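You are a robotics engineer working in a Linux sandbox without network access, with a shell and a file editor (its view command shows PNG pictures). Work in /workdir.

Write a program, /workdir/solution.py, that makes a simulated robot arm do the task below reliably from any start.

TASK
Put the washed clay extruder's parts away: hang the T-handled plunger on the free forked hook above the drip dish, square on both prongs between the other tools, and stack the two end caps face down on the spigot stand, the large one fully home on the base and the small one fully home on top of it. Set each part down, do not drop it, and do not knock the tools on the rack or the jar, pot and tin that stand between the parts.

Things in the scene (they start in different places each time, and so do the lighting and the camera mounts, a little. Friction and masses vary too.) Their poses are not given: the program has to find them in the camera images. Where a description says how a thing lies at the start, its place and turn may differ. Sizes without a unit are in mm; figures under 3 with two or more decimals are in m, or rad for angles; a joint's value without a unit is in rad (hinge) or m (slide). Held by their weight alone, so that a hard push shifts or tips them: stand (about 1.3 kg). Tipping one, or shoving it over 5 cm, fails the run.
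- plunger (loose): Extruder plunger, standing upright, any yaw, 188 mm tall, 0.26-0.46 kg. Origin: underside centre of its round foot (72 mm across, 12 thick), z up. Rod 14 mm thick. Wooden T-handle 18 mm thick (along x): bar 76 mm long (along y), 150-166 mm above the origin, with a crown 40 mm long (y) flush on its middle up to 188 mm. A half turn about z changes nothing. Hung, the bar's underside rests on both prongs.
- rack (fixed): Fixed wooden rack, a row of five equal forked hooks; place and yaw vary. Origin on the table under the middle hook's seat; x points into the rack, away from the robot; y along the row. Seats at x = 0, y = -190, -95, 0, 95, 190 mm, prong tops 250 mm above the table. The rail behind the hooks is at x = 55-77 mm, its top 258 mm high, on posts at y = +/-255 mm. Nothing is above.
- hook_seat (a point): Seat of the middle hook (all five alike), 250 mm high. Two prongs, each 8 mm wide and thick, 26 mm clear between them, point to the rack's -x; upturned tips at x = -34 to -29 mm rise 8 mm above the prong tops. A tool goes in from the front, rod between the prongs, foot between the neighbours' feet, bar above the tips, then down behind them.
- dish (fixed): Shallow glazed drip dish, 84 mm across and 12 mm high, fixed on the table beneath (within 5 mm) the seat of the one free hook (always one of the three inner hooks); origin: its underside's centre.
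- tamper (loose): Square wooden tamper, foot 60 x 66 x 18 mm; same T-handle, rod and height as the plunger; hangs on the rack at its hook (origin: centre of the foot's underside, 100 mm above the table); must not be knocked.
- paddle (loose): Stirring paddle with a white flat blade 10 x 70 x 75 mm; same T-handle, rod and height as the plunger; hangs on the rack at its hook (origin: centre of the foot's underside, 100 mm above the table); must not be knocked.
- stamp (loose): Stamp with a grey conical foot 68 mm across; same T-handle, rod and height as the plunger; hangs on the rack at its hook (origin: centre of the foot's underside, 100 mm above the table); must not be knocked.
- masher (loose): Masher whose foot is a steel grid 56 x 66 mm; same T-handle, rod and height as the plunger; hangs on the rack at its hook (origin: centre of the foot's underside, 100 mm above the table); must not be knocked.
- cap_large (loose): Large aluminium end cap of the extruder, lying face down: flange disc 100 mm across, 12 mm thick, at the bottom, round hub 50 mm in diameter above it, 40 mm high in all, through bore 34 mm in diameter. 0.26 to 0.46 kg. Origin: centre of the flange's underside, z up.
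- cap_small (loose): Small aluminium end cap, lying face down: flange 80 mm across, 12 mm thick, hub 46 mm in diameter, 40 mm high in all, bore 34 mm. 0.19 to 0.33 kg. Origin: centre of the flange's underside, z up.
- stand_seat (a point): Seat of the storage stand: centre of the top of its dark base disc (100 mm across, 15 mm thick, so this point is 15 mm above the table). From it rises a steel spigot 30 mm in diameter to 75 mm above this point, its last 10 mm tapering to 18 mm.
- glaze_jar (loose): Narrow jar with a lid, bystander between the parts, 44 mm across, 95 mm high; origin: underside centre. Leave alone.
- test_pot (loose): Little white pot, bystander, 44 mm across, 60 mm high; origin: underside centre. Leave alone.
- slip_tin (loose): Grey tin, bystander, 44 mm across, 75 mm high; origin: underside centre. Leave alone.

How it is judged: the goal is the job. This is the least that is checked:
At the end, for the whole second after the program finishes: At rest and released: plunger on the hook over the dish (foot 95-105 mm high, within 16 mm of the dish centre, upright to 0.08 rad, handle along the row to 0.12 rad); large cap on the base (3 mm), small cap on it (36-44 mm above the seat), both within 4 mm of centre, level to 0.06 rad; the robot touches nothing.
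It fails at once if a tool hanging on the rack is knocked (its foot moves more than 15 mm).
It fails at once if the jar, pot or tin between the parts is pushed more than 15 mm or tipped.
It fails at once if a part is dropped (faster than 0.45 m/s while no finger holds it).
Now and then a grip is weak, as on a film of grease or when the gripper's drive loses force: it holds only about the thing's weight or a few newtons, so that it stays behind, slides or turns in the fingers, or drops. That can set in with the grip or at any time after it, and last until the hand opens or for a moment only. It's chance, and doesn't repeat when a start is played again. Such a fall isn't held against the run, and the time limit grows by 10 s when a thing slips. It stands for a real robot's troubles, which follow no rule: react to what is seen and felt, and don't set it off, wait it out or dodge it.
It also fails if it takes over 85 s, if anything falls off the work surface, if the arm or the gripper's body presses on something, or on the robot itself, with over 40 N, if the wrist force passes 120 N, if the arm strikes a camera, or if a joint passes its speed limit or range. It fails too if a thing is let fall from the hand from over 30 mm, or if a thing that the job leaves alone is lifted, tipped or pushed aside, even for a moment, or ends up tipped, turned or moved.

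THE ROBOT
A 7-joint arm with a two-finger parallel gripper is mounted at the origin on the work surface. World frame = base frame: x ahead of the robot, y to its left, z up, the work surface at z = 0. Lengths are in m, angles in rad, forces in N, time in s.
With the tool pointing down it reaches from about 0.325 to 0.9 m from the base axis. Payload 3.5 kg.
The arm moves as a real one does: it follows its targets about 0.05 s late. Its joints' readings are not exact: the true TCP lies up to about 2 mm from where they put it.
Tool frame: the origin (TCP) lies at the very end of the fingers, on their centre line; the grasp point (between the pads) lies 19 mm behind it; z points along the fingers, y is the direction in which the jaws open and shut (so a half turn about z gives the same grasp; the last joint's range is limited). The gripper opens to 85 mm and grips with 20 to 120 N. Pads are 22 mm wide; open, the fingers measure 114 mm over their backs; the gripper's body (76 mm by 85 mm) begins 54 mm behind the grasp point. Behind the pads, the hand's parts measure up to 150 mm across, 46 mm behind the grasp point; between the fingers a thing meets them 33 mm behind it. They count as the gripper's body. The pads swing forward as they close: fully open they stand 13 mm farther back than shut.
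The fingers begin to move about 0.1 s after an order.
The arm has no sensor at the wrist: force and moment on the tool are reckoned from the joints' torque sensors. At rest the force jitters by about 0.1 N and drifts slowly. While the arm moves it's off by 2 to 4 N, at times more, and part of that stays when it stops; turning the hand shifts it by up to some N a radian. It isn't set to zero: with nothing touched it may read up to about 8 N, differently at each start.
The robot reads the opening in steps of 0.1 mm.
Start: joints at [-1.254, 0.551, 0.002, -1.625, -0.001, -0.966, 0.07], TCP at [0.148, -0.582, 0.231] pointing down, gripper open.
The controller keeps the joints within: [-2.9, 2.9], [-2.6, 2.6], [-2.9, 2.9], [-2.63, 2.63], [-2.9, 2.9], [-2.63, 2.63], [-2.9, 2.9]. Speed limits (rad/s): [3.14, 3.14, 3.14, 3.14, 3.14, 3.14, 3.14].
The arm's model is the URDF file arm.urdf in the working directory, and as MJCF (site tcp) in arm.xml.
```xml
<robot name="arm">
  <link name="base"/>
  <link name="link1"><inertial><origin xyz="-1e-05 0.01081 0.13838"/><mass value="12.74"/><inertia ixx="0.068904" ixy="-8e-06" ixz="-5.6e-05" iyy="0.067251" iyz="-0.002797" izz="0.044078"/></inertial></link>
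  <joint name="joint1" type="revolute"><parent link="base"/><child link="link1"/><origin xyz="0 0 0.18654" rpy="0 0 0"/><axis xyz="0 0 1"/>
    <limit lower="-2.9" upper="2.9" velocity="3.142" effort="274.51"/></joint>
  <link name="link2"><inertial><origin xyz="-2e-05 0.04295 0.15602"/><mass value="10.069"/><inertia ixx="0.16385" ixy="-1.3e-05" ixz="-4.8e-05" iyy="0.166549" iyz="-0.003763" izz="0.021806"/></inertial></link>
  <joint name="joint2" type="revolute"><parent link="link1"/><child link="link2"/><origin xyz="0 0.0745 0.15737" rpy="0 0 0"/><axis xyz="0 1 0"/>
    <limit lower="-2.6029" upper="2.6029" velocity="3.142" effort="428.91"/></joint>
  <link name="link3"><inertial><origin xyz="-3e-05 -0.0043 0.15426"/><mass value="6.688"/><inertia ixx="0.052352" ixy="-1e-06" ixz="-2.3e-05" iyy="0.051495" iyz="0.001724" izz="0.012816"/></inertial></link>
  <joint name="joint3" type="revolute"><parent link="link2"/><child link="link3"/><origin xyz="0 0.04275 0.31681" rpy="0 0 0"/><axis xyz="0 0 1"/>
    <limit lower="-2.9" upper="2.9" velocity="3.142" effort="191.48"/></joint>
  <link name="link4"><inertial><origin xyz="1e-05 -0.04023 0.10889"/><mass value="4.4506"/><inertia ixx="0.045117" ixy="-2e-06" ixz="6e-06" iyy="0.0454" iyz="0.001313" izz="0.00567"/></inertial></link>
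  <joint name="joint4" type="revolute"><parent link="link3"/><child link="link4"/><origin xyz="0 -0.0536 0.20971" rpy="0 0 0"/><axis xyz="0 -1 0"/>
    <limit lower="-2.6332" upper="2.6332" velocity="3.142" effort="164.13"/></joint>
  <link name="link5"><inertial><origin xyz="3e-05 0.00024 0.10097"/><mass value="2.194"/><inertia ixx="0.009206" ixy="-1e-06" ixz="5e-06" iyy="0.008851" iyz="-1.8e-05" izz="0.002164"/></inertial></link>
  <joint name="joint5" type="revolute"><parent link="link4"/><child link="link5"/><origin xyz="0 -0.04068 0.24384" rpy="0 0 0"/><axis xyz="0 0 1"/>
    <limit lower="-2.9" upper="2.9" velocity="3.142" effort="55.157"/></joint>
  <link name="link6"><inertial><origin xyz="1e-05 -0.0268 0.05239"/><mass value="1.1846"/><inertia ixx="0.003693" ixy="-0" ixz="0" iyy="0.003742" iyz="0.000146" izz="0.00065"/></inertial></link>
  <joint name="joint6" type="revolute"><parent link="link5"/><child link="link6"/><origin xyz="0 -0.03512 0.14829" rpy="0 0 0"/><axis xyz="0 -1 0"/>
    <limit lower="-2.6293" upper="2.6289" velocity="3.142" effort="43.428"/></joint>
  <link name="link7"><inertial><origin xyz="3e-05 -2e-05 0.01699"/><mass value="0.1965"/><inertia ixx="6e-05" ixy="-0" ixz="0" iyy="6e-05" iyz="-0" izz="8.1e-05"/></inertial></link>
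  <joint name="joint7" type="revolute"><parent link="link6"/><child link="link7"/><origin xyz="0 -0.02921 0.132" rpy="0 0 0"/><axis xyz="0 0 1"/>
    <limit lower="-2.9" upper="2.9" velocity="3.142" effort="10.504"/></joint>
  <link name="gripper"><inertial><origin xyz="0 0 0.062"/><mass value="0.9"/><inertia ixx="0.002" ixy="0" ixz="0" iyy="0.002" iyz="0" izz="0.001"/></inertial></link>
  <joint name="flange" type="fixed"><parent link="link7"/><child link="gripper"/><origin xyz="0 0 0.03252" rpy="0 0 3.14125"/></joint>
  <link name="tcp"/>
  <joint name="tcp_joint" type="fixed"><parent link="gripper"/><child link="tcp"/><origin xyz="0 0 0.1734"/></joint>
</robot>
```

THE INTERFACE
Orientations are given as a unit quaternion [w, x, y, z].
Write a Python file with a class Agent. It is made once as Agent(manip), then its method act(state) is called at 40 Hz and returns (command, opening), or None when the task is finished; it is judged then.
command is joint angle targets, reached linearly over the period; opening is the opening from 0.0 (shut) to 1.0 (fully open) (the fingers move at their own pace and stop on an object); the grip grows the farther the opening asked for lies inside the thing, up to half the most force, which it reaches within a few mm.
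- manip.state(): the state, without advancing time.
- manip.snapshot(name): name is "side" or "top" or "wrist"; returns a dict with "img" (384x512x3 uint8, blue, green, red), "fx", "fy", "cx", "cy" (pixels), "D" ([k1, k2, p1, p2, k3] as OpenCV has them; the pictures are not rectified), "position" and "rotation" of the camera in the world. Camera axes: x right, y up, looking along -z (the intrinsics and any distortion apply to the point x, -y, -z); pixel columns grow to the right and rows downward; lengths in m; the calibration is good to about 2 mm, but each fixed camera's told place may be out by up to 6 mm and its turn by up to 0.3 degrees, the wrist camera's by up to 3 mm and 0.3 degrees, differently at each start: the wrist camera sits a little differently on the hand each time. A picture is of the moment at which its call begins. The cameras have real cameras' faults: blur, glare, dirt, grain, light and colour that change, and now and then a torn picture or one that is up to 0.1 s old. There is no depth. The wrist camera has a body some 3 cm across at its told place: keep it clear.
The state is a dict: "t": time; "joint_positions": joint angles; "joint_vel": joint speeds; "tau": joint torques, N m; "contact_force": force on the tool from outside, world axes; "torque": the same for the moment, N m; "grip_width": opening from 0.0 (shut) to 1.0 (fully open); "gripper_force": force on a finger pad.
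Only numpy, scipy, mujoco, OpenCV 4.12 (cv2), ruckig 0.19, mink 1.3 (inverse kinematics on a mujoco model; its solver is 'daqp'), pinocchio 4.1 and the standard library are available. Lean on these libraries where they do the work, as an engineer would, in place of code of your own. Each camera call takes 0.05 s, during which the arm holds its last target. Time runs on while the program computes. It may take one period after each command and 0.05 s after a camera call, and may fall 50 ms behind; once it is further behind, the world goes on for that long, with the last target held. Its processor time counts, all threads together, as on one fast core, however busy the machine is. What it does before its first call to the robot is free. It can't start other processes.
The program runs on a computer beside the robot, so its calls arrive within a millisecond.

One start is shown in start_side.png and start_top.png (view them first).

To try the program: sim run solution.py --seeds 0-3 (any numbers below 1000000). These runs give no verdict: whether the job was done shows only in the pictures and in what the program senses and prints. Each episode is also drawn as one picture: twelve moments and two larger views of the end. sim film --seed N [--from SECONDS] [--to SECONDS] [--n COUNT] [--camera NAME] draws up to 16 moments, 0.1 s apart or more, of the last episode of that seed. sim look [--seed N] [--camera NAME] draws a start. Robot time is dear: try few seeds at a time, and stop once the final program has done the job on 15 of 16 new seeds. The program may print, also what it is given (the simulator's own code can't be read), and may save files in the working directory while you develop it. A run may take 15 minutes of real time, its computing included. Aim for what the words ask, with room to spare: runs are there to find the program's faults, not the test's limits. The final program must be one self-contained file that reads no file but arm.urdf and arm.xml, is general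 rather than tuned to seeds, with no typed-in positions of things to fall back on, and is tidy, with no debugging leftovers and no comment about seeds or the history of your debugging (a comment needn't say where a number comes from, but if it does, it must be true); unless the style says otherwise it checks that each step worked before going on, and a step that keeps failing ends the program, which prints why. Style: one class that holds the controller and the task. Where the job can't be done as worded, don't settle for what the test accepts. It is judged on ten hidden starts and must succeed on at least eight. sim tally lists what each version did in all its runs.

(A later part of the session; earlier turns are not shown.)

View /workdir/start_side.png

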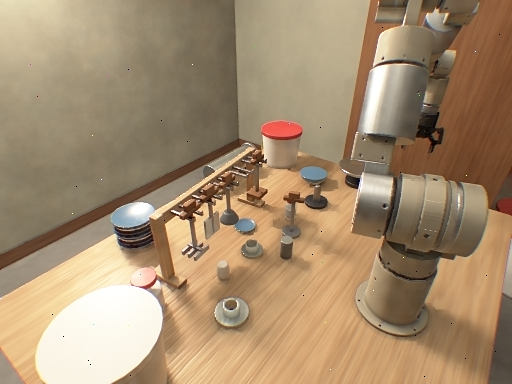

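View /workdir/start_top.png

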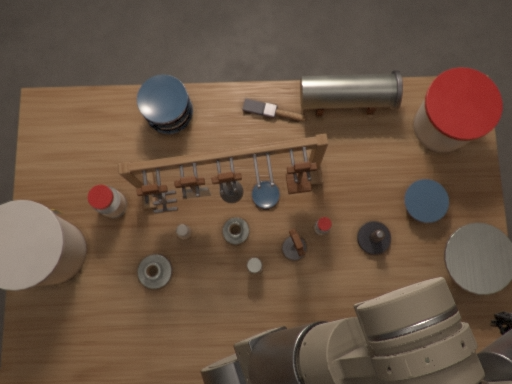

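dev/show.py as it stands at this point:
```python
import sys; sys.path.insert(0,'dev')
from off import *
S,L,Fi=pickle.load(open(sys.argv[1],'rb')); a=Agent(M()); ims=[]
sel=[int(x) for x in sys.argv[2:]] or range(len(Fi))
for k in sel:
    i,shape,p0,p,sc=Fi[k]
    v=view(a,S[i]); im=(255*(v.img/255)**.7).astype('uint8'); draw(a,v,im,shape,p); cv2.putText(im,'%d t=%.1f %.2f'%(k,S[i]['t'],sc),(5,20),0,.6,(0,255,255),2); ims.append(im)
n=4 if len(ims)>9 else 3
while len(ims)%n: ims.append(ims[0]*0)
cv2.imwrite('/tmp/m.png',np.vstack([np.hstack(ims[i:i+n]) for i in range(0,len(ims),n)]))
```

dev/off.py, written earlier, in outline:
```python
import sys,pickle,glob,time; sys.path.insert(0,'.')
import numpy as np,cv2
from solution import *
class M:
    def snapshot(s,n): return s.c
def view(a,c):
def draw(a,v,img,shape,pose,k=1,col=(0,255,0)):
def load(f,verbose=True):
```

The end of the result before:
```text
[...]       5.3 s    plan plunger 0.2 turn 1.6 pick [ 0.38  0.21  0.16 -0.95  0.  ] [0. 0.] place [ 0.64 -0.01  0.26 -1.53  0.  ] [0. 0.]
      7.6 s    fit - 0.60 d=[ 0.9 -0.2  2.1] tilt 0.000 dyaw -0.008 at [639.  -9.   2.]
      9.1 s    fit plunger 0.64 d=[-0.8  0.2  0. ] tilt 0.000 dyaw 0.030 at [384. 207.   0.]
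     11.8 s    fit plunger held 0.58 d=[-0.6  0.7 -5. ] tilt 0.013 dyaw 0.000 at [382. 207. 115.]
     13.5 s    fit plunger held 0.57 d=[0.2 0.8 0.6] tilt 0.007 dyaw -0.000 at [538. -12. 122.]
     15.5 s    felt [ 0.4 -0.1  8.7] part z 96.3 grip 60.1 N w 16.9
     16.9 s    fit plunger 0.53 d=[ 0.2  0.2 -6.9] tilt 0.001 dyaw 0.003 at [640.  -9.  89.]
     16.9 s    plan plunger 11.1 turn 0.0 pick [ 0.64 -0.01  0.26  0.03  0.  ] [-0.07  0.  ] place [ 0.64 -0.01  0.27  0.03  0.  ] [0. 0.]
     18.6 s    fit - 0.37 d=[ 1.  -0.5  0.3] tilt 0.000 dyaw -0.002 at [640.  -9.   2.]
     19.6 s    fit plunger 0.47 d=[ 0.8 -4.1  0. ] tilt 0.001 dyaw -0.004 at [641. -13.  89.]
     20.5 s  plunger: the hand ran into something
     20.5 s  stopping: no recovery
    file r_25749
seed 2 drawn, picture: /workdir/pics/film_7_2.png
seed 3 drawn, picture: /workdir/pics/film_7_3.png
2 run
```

```bash
cd /workdir; python3 dev/show.py data/r_24446.pkl 0 1 2 4 5 6 7 8 9 10 13 15; python3 - <<'E'
import pickle,numpy as np
np.set_printoptions(precision=1,suppress=True,linewidth=150)
S,L,F=pickle.load(open('data/r_24446.pkl','rb'))
for t,p,x,f,w,g,o,tq in L:
    if (9.9<t<11.2 and round(t*40)%3==0) or (14.8<t<16.3 and round(t*40)%2==0) or 25.5<t<28.5 and round(t*40)%2==0: print('%.2f'%t,p[:3]*1e3,(x-p[:3])*1e3,f,'%.1f %.1f'%(w,g))
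E
```

View /tmp/m.png

View /workdir/pics/film_7_2.png

```text
9.97 [575.7 258.9 171. ] [ 0.4 -0.4 12.1] [ 1.5 -1.7 -2.1] 44.0 0.0
10.05 [575.7 258.9 163.5] [-0.2 -0.6  5.3] [ 0.8  0.7 -3.6] 44.0 0.0
10.12 [575.7 258.9 162. ] [-1.5 -1.2 -2.4] [ 0.1 -0.2 -4.6] 44.0 0.0
10.20 [575.7 258.9 162. ] [-0.8 -1.  -2.8] [-0.1  0.6 -3.2] 44.0 0.0
10.28 [575.7 258.9 162. ] [ 0.1 -0.3 -0.4] [-0.5  0.7 -4.3] 44.0 0.0
10.35 [575.7 258.9 162. ] [0.3 0.2 0.7] [-0.3  0.7 -4.2] 44.0 0.0
10.43 [575.7 258.9 162. ] [0.4 0.2 1. ] [-0.4 -0.2 -3.8] 38.1 0.0
10.50 [575.7 258.9 162. ] [0.3 0.2 0.9] [-1.2 -0.2 -4.5] 27.0 0.0
10.57 [575.7 258.9 162. ] [0.5 0.6 1.1] [-0.9  1.6 -8.6] 16.9 61.7
10.65 [575.7 258.9 162. ] [0.5 0.4 1. ] [ 0.   1.  -2.3] 16.9 61.4
10.72 [575.7 258.9 162. ] [0.5 0.5 1. ] [ 1.2  1.6 -2.9] 16.9 61.4
10.80 [575.7 258.9 164. ] [ 0.5  0.4 -1. ] [ 1.2  1.1 -3.4] 16.9 61.4
10.88 [575.7 258.9 172.3] [-0.4  0.1 -8.8] [ -0.1   1.1 -11.2] 16.9 60.6
10.95 [575.7 258.9 186.2] [ -2.7  -1.1 -16.6] [ -0.1   0.  -11.9] 16.9 60.6
11.03 [575.7 258.9 201.2] [ -1.6  -0.7 -16.3] [-1.7 -0.9 -8.4] 16.9 60.6
11.10 [575.7 258.9 216.2] [  0.1   0.2 -13.5] [-0.2  0.8 -7. ] 16.9 60.7
11.18 [575.7 258.9 231.2] [  0.2   0.  -12.7] [ 0.9 -0.1 -7.6] 16.9 60.7
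14.85 [656.2  71.1 276.7] [-1.1  0.5  0.7] [-0.6  1.5 -7.5] 16.9 60.8
14.90 [656.2  71.1 276.7] [-1.8 -0.  -1.4] [-1.3  0.5 -8.7] 16.9 60.6
14.95 [656.2  71.1 276.7] [-1.3 -0.2 -1.3] [-0.   0.6 -7.4] 16.9 60.6
15.00 [656.2  71.1 275.7] [-0.7  0.3  0.5] [-2.6  2.  -6. ] 16.9 60.6
15.05 [656.2  71.1 274.7] [-0.1  0.5  1.5] [-2.1  2.7 -5.9] 16.9 60.6
15.10 [656.2  71.1 273.7] [0.3 0.3 1.9] [-3.5  2.  -7. ] 16.9 60.6
15.15 [656.2  71.1 272.7] [0.5 0.2 2.3] [-3.5  0.2 -5.8] 16.9 60.6
15.20 [656.2  71.1 271.7] [0.4 0.5 2.2] [-3.   0.3 -6.4] 16.9 60.6
15.25 [656.2  71.1 270.7] [0.2 0.5 1.9] [ 0.2  0.6 -7. ] 16.9 60.6
15.30 [656.2  71.1 269.7] [0.  0.3 1.6] [-0.7  1.5 -7. ] 16.9 60.6
15.35 [656.2  71.1 268.7] [0.  0.1 1.5] [-0.3  0.9 -6.1] 16.9 60.6
15.40 [656.2  71.1 267.7] [0.  0.4 1.4] [ 0.8  0.  -4.2] 16.9 60.6
15.45 [656.2  71.1 266.7] [0.  0.5 1.4] [-1.5  0.6 -4.2] 16.9 60.6
15.50 [656.2  71.1 265.7] [0.  0.3 1.4] [-1.9  2.  -4.6] 16.9 60.6
15.55 [656.2  71.1 264.7] [0.  0.2 1.4] [-2.3  1.4 -3.9] 16.9 60.6
15.60 [656.2  71.1 263.7] [0.  0.3 1.4] [-1.9  1.6 -5.5] 16.9 60.6
15.65 [656.2  71.1 262.7] [0.  0.4 1.4] [-2.3  1.3 -6.5] 16.9 60.6
15.70 [656.2  71.1 261.7] [0.  0.3 1.4] [-1.1 -0.9 -5.4] 16.9 60.6
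15.75 [656.2  71.1 263. ] [0.3 0.2 0. ] [-3.6  0.2  0.1] 16.9 61.7
15.80 [656.2  71.1 263. ] [0.3 0.2 0. ] [-3.5  0.2  0.9] 16.9 61.6
15.85 [656.2  71.1 263. ] [ 0.2  0.2 -0.2] [-2.   1.1 -1.8] 19.3 0.0
15.90 [656.2  71.1 263. ] [ 0.3  0.3 -0.4] [-1.8  2.1 -1.2] 26.4 0.0
15.95 [656.2  71.1 263. ] [ 0.2  0.2 -0.2] [-2.5  1.3 -0.9] 33.8 0.0
16.00 [656.2  71.1 263. ] [ 0.3  0.2 -0. ] [-1.7  0.8  0.5] 41.2 0.0
16.05 [656.2  71.1 263. ] [ 0.1  0.1 -0.2] [-2.3  1.1 -0.1] 42.9 0.0
16.10 [656.2  71.1 263. ] [ 0.1  0.1 -0.3] [-2.1  1.4 -0.6] 42.9 0.0
16.15 [656.2  71.1 263. ] [ 0.1  0.  -0.2] [-1.9  0.8 -1.1] 42.9 0.0
16.20 [656.2  71.1 263.2] [ 0.1  0.  -0.4] [-1.1  0.7 -0.7] 42.9 0.0
16.25 [656.3  70.9 264.9] [-0.1  0.1 -2.2] [-0.5  0.1 -1.8] 42.9 0.0
25.54 [441.   73.8 134.8] [2.1 0.1 9.3] [-1.  -0.4 -2.1] 47.7 62.2
25.59 [441.   73.8 130.6] [1.6 0.1 7.7] [-0.9 -0.2 -4.8] 47.7 62.2
25.64 [441.   73.8 128.7] [-0.  -0.3  3.2] [-0.4  0.8 -4.6] 47.7 62.2
25.69 [441.   73.8 128.3] [-1.6 -0.7 -1.3] [-0.4 -0.4 -7.4] 47.7 62.2
25.74 [441.   73.8 128.3] [-2.2 -0.9 -3. ] [-0.8  1.5 -6.6] 47.7 62.2
25.79 [441.   73.8 128.3] [-1.4 -0.7 -2.3] [ 0.5  0.2 -6.1] 47.7 62.2
25.84 [441.   73.8 127.3] [-0.8 -0.3 -0.3] [ 0.   0.4 -5.5] 47.7 62.2
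25.89 [441.   73.8 125.3] [-0.4 -0.2  2.3] [ 0.2 -0.1 -4.6] 47.7 62.2
25.94 [441.   73.8 123.3] [1.  0.2 4. ] [-0.  -0.6 -4.4] 47.7 62.2
25.99 [441.   73.8 121.3] [1.7 0.5 4.1] [ 1.4  1.4 -4.9] 47.7 62.2
26.04 [441.   73.8 119.3] [1.  0.3 3.7] [ 0.1 -0.6 -5.8] 47.7 62.2
26.09 [441.   73.8 117.3] [0.4 0.1 3.2] [ 0.7  0.  -5.5] 47.7 62.2
26.14 [441.   73.8 115.3] [0.1 0.1 2.8] [-0.5 -0.4 -4.2] 47.7 62.2
26.19 [441.   73.8 113.3] [0.1 0.1 2.7] [-1.8 -0.5 -4.4] 47.7 62.2
26.24 [441.   73.8 111.3] [0.1 0.1 2.7] [-1.  -0.1 -5.8] 47.7 62.2
26.29 [441.   73.8 109.3] [0.1 0.1 2.6] [-1.6  0.2 -7.2] 47.7 62.2
26.34 [441.   73.8 107.3] [0.1 0.1 2.7] [-1.1 -0.2 -4.7] 47.7 62.2
26.39 [441.   73.8 105.3] [0.1 0.1 2.7] [-2.2  0.2 -4.9] 47.7 62.2
26.44 [441.   73.8 104.3] [0.1 0.1 1.7] [-0.3  0.6 -5.4] 47.7 62.2
26.49 [441.   73.8 103.5] [-0.1  0.1  0.6] [-0.7 -0.1 -5.3] 47.7 62.2
26.54 [441.   73.8 100.6] [-0.6 -0.1  2.4] [-1.9 -3.  -6.2] 47.7 62.2
26.59 [441.   73.8  96. ] [0.3 0.1 6.4] [-2.9 -1.8 -3.1] 47.7 62.2
26.64 [441.   73.8  91. ] [1.1 0.5 8.5] [-1.8 -1.1 -2.3] 47.7 62.3
26.69 [441.   73.8  86. ] [0.7 0.3 8.2] [-1.  -0.6 -4.2] 47.7 62.2
26.74 [441.   73.8  81. ] [0.4 0.1 7.2] [-0.4 -1.  -5.1] 47.7 62.2
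26.79 [441.   73.8  76. ] [0.1 0.3 6.5] [ 0.6  1.2 -3.5] 47.7 62.2
26.84 [441.   73.8  71. ] [-0.2  0.1  6.1] [-0.9 -0.6 -2.2] 47.7 62.2
26.89 [441.   73.8  66. ] [-0.2  0.   6. ] [ 0.1 -0.2 -4.5] 47.7 62.2
26.94 [441.   73.8  61. ] [-0.1  0.2  6.1] [-0.5  1.8 -4. ] 47.7 62.2
26.99 [441.   73.8  56.2] [-0.   0.2  6.1] [-0.4  1.4 -6.1] 47.7 62.2
27.04 [441.   73.8  52.7] [0.  0.1 4.7] [-0.2 -1.2 -3.9] 47.7 62.2
27.09 [441.   73.8  51.5] [-0.3  0.2  1.4] [-0.3  0.6 -5.9] 47.7 62.2
27.14 [441.   73.8  51.3] [-1.2 -0.  -1.6] [ 0.5 -0.1 -7.1] 47.7 62.2
27.19 [441.   73.8  51.3] [-1.5 -0.3 -2.1] [ 0.4  0.3 -6. ] 47.7 62.2
27.24 [441.   73.8  51.3] [-0.7  0.  -1.1] [-0.1 -0.5 -6.5] 47.7 62.2
27.29 [441.   73.8  50.3] [0.  0.3 0.6] [-1.9 -0.2 -5.1] 47.7 62.2
27.34 [441.   73.8  49.3] [0.4 0.2 1.9] [-3.1  0.4 -5.8] 47.7 62.2
27.39 [441.   73.8  48.3] [0.8 0.3 2.4] [-1.4  0.6 -5. ] 47.7 62.2
27.44 [441.   73.8  47.3] [0.7 0.4 2.4] [-1.3 -1.3 -4.2] 47.7 62.2
27.49 [441.   73.8  46.3] [0.6 0.3 2.2] [-0.1 -0.7 -5.1] 47.7 62.2
27.54 [441.   73.8  45.3] [0.6 0.3 1.9] [-0.1 -0.4 -4.6] 47.7 62.2
27.59 [441.   73.8  44.3] [0.5 0.3 1.7] [-1.3 -0.  -4.4] 47.7 62.2
27.64 [441.   73.8  43.3] [0.3 0.2 1.6] [ 0.4  0.5 -3.6] 47.7 62.2
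27.69 [441.   73.8  42.3] [0.2 0.2 1.5] [ 0.9  2.2 -4.9] 47.7 62.2
27.74 [441.   73.8  41.3] [0.1 0.2 1.4] [ 0.1  2.3 -5.1] 47.7 62.2
27.79 [441.   73.8  40.3] [0.1 0.2 1.4] [ 0.3  1.4 -4.6] 47.7 62.2
27.84 [441.   73.8  40.8] [0.1 0.1 0. ] [-3.3  2.  18.2] 47.7 64.6
27.89 [441.   73.8  40.8] [ 0.2  0.1 -0. ] [-3.   0.7 14. ] 47.7 63.9
27.94 [441.   73.8  40.8] [0.2 0.1 0. ] [-3.4  1.6  8.2] 47.7 63.4
27.99 [441.   73.8  40.8] [ 0.1 -0.  -0.3] [-0.1  0.2 -2.3] 53.5 0.0
28.04 [441.   73.8  40.8] [ 0.2 -0.  -0.2] [ 0.3  0.6 -3.4] 60.6 0.0
28.09 [441.   73.8  40.8] [ 0.3 -0.  -0. ] [ 0.6  1.  -3. ] 67.8 0.0
28.14 [441.   73.8  40.8] [ 0.2  0.  -0.2] [ 1.2  1.8 -2.1] 73.3 0.0
28.19 [441.   73.8  40.8] [ 0.2 -0.1 -0.2] [ 0.4  1.1 -1.7] 73.7 0.0
28.24 [441.   73.8  40.8] [ 0.3 -0.  -0.1] [ 0.   0.9 -1.6] 73.7 0.0
28.29 [441.   73.8  40.8] [ 0.1  0.  -0.2] [ 0.1  0.2 -2.1] 73.7 0.0
28.34 [441.   73.8  41.6] [ 0.2 -0.1 -1. ] [ 0.2  0.4 -2.2] 73.7 0.0
28.39 [441.   73.8  44.7] [ 0.2 -0.  -4. ] [ 0.5  0.1 -2.2] 73.7 0.0
28.44 [441.   73.8  51.1] [-0.9 -0.2 -9.5] [ 2.3  0.3 -4.7] 73.7 0.0
28.49 [441.   73.8  60. ] [ -2.8  -0.9 -14.6] [-1.4 -0.1 -5.7] 73.7 0.0
Traceback (most recent call last):
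  File "/workdir/dev/show.py", line 6, in <module>
    i,shape,p0,p,sc=Fi[k]
                    ~~^^^
IndexError: list index out of range
```

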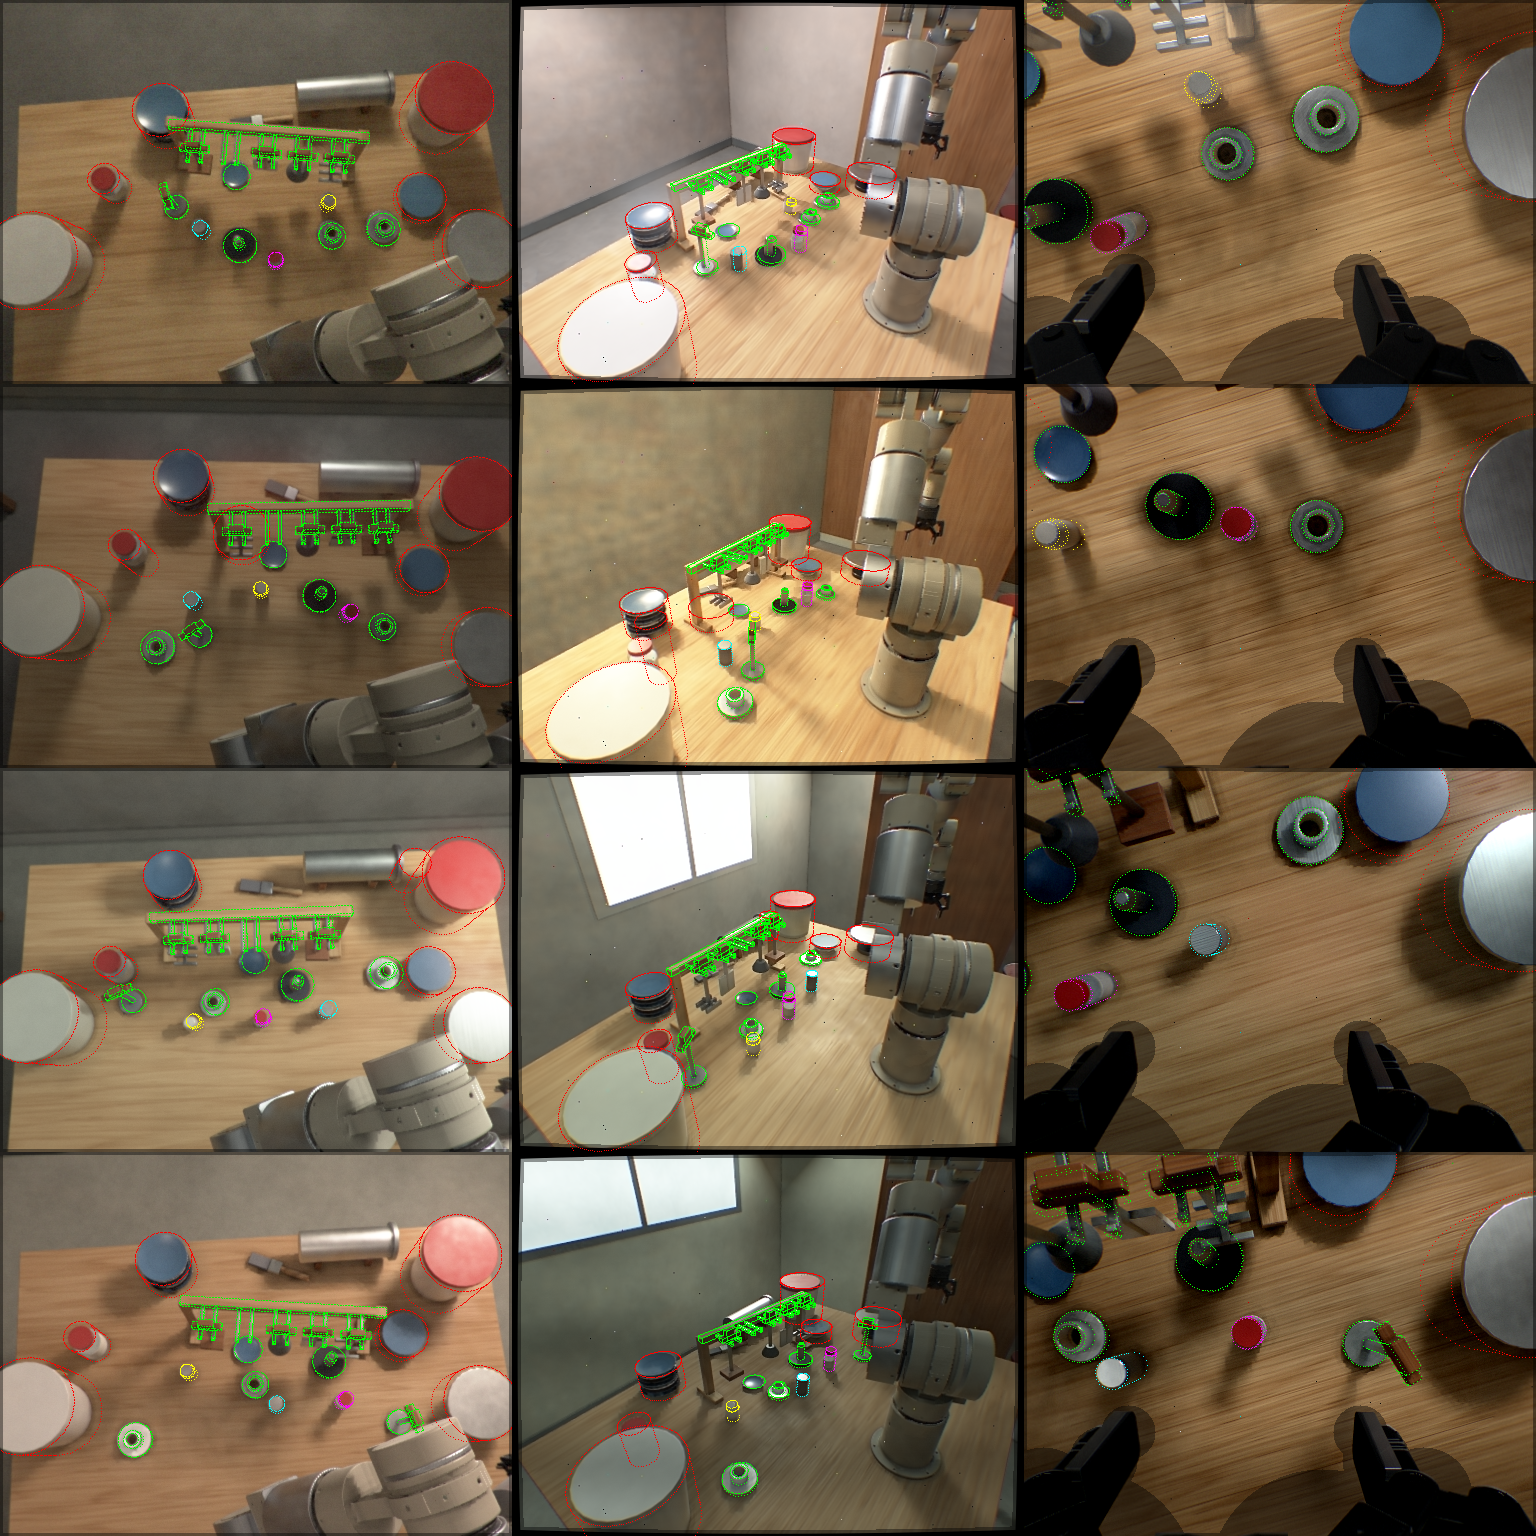

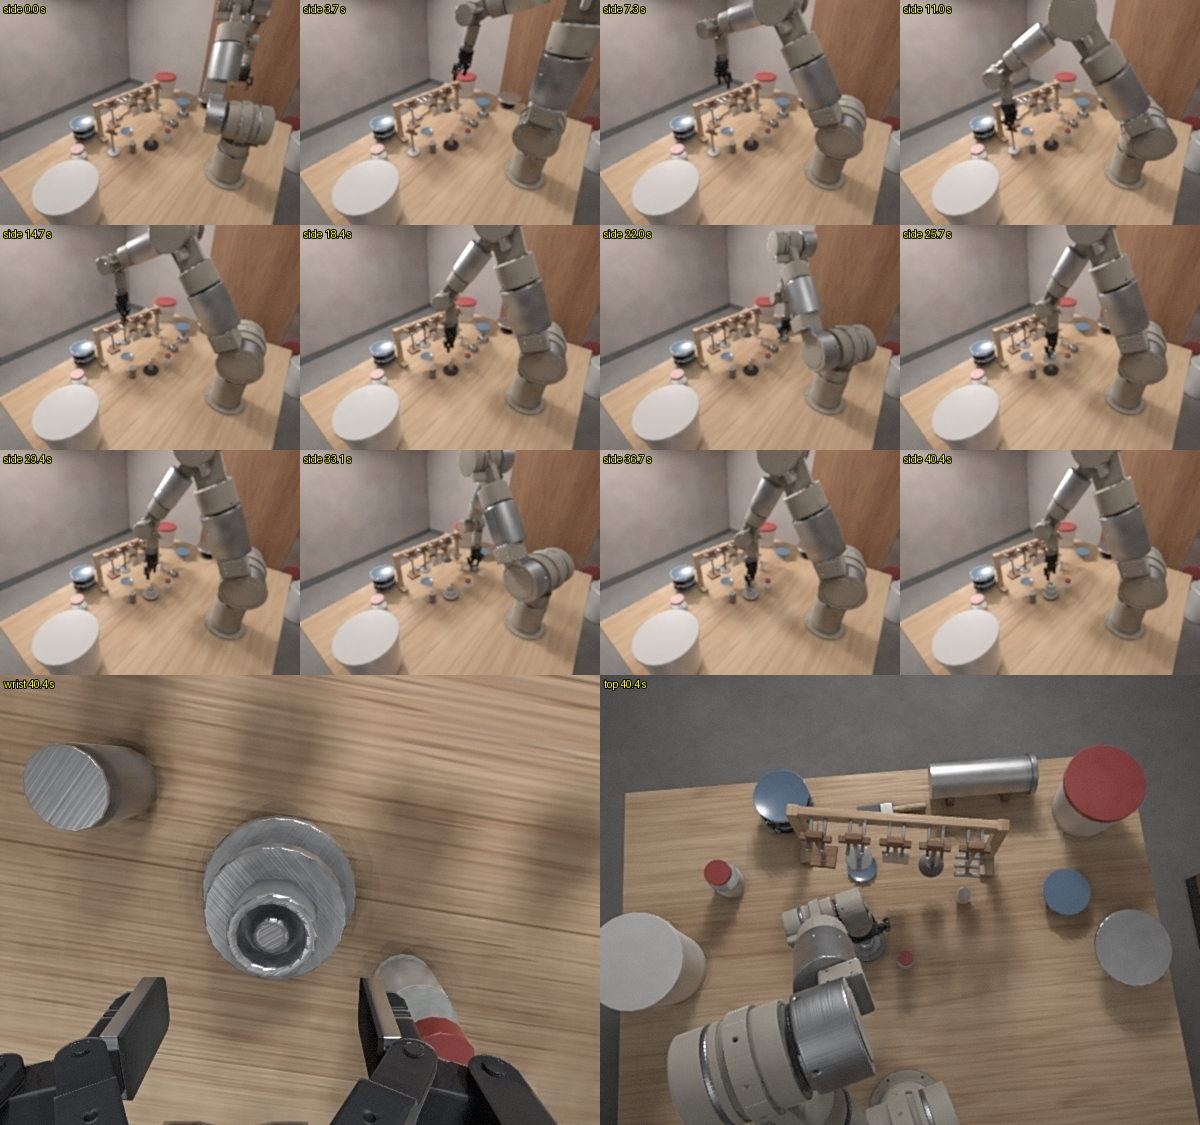

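```bash
cd /workdir; python3 dev/show.py data/r_24446.pkl 0 1 2 4 5 6 7 8 9 10 13 14
```

View /tmp/m.png

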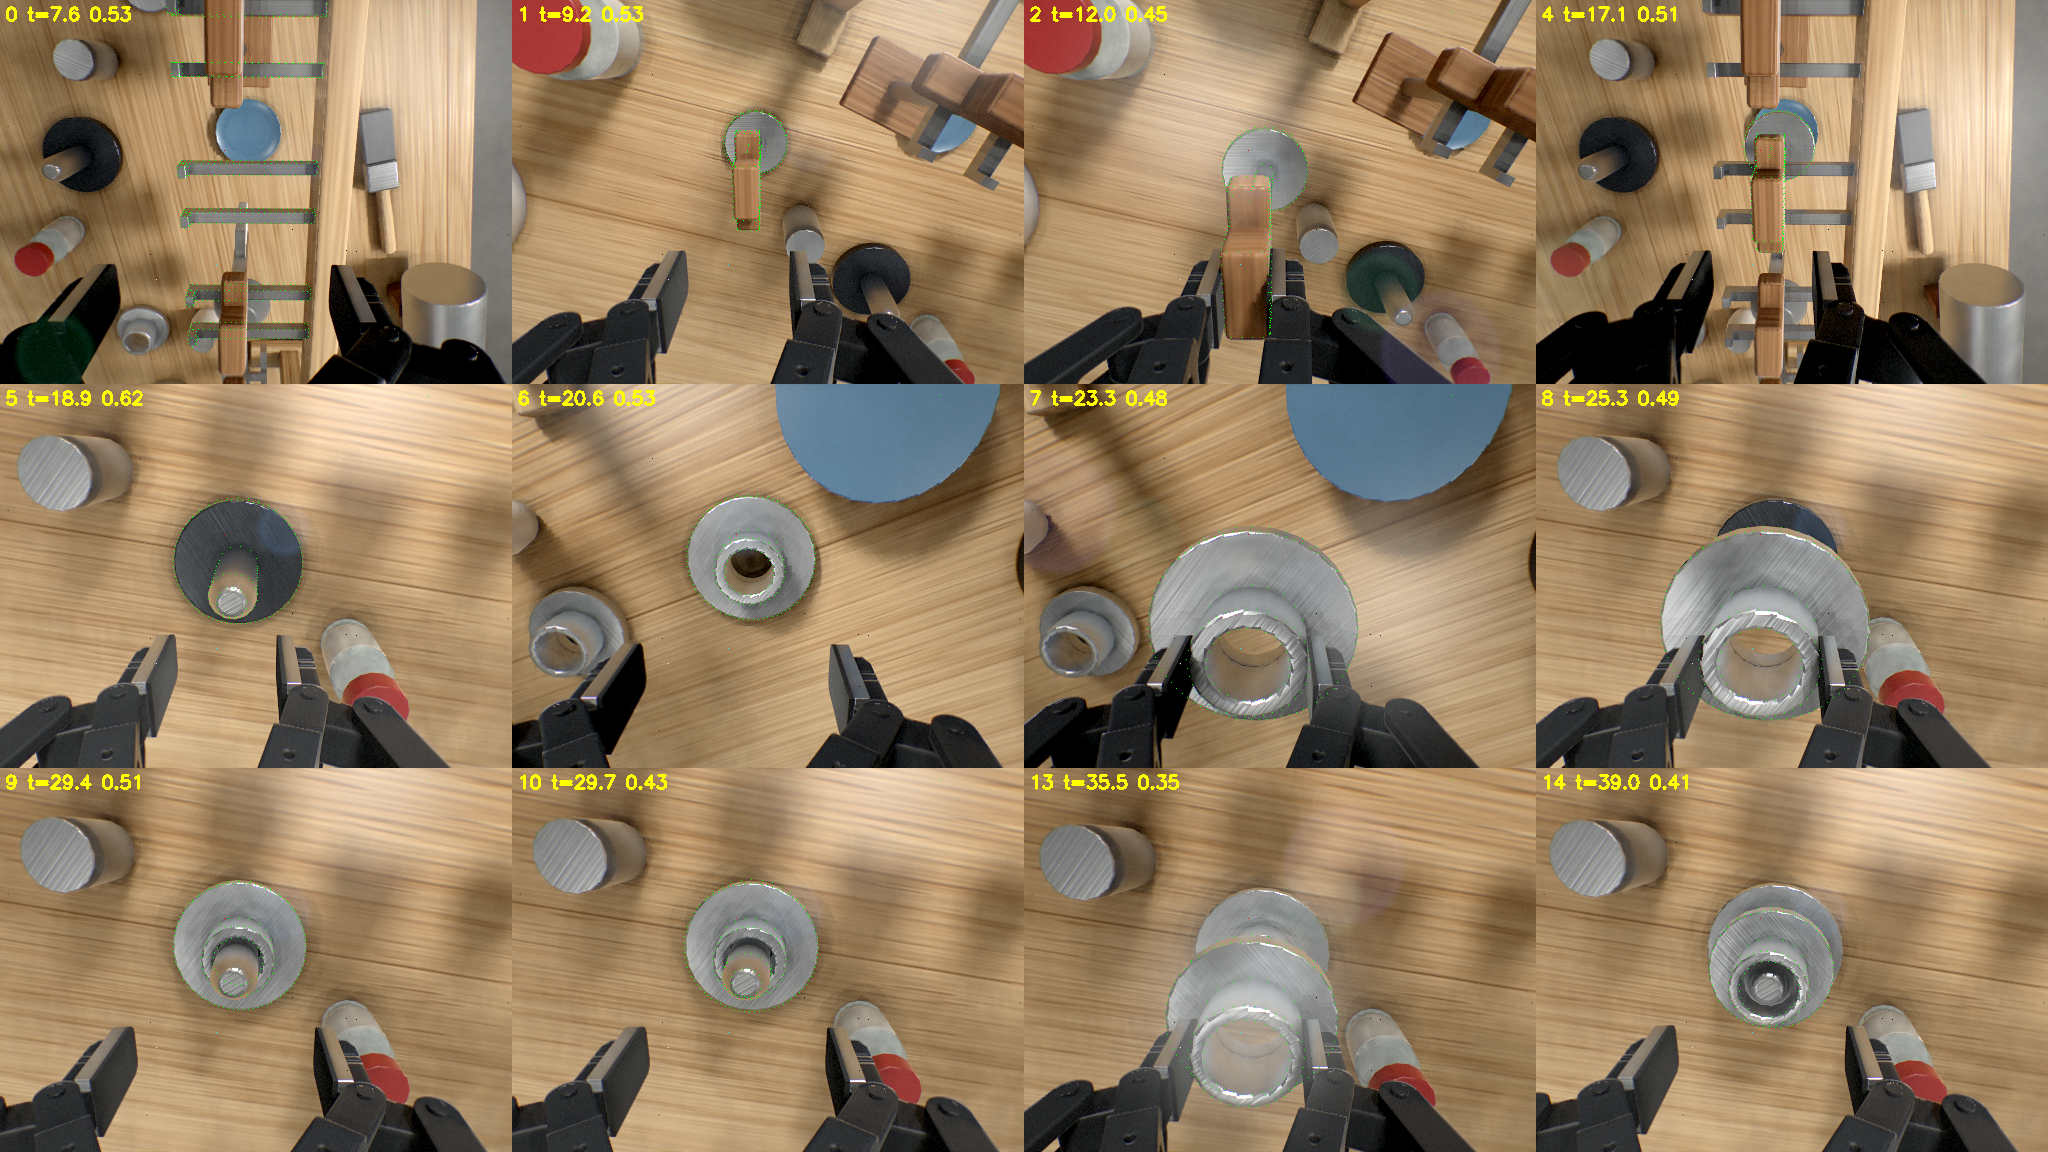

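```bash
cd /workdir; cat > /tmp/b.py <<'E'
import sys; sys.path.insert(0,'dev')
from off import *
for f in sys.argv[1:]:
  S,L,Fi=pickle.load(open(f,'rb')); a=Agent(M())
  for k,(i,shape,p0,p,sc) in enumerate(Fi):
    if 'cylinders' not in shape: continue
    v=view(a,S[i]); out=[]
    for b,hb in ((0,0),(.0004,.0003),(.0008,.0006),(.0012,.0009)):
        sh=dict(shape); sh['cylinders']=[(r-b,z0,z1) for r,z0,z1 in shape['cylinders']]; sh['bores']=[(r+b,z) for r,z in shape.get('bores',[])]
        sh['boxes']=[(c,np.array(h)-hb) for c,h in shape.get('boxes',[])]
        q,s=a.fit(sh,p0,v,(.003,.003,.004,0,0,0)); out.append('%s %.2f'%(((q-p0)[:3,3]*1e3).round(1),s))
    print(k,shape['cylinders'][0][0],'z0=%.0f'%(p0[2,3]*1e3),' | '.join(out))
E
python3 /tmp/b.py data/r_*.pkl
```

```text
1 0.036 z0=0 [-3.   1.  -7.4] 0.55 | [-1.5  0.9 -1.7] 0.55 | [-1.2  1.  -0.6] 0.52 | [0.2 1.1 3.9] 0.51
2 0.036 z0=120 [-2.2 -1.5 -5.8] 0.44 | [-1.2 -1.5 -3.7] 0.45 | [-0.3 -1.5 -1.6] 0.45 | [ 0.6 -1.7  0.3] 0.43
3 0.036 z0=122 [-0.1 -0.  -0.6] 0.47 | [0.2 0.8 1.1] 0.45 | [0.6 1.9 4.1] 0.44 | [1.1 2.7 6.2] 0.39
4 0.036 z0=95 [0.7 1.1 0.1] 0.50 | [1.2 2.1 3.1] 0.52 | [1.4 2.7 4.8] 0.49 | [1.9 3.8 8.1] 0.47
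5 0.05 z0=0 [-2.   0.3 -3.1] 0.67 | [-1.2  0.3 -0.4] 0.66 | [-0.4  0.2  2. ] 0.65 | [0.3 0.1 4.1] 0.61
6 0.05 z0=0 [-0.8  1.4 -5.3] 0.60 | [-0.1  1.1 -2.9] 0.62 | [ 0.3  0.9 -1.3] 0.60 | [0.8 0.5 0.7] 0.57
7 0.05 z0=121 [-2.7 -0.1 -5.7] 0.47 | [-2.1 -0.4 -4.3] 0.48 | [-1.5 -0.8 -2.8] 0.46 | [-1.  -1.2 -1.2] 0.43
8 0.05 z0=121 [-0.4 -0.3 -1.3] 0.48 | [ 0.4 -0.5  0.4] 0.50 | [ 0.9 -0.7  1.3] 0.45 | [ 1.8 -0.5  3.3] 0.45
9 0.05 z0=12 [ 0.4 -1.1 -0.8] 0.51 | [ 1.  -0.8  1.4] 0.52 | [ 1.5 -0.7  3.1] 0.53 | [ 2.1 -0.7  5.3] 0.51
10 0.05 z0=0 [-0.3 -0.5 -3.6] 0.49 | [ 0.3 -0.4 -1.5] 0.47 | [ 1.2 -0.4  0.4] 0.49 | [ 2.1 -0.4  2.7] 0.48
11 0.04 z0=0 [-1.7  3.2 -5. ] 0.58 | [-1.   3.  -3.8] 0.59 | [-0.7  2.5 -1.8] 0.58 | [-0.1  2.3 -0.4] 0.52
12 0.04 z0=121 [-2.5  0.2 -5.8] 0.46 | [-2.1 -0.  -4.6] 0.48 | [-1.4 -0.9 -2.6] 0.48 | [-0.6 -1.4 -1.1] 0.41
13 0.04 z0=120 [ 0.2 -1.1 -0.4] 0.34 | [ 1.  -1.2  1.4] 0.32 | [ 2.3 -1.2  6. ] 0.28 | [ 3.6 -1.3  9.1] 0.28
14 0.04 z0=52 [-0.3 -0.3 -1.4] 0.41 | [ 0.  -0.4 -0.8] 0.42 | [ 0.6 -0.3  0.6] 0.41 | [ 1.3 -0.2  2.2] 0.35
1 0.036 z0=0 [-1.7  2.3 -9.2] 0.65 | [-1.2  1.4 -6. ] 0.65 | [-0.8  0.2 -2.2] 0.63 | [-0.9 -0.2 -0.1] 0.61
2 0.036 z0=120 [-0.9  0.8 -4.1] 0.59 | [-0.4 -0.2 -1.6] 0.58 | [ 0.1 -1.3  0.6] 0.55 | [ 0.8 -3.1  7.9] 0.49
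3 0.036 z0=121 [ 0.1  0.3 -0.4] 0.55 | [-0.2 -0.3  1.5] 0.52 | [-0.5 -1.   2.5] 0.52 | [-0.9 -3.2  5.7] 0.48
4 0.036 z0=96 [ 0.2  0.2 -6.7] 0.53 | [-0.4 -1.2  0.2] 0.53 | [-0.7 -2.3  2.8] 0.55 | [-1.  -3.3  6. ] 0.56
6 0.036 z0=89 [ 0.8 -4.2  0.8] 0.47 | [ 1.2 -4.4  5. ] 0.46 | [ 1.4 -4.4  9.7] 0.47 | [ 1.7 -4.2 15.1] 0.47
```

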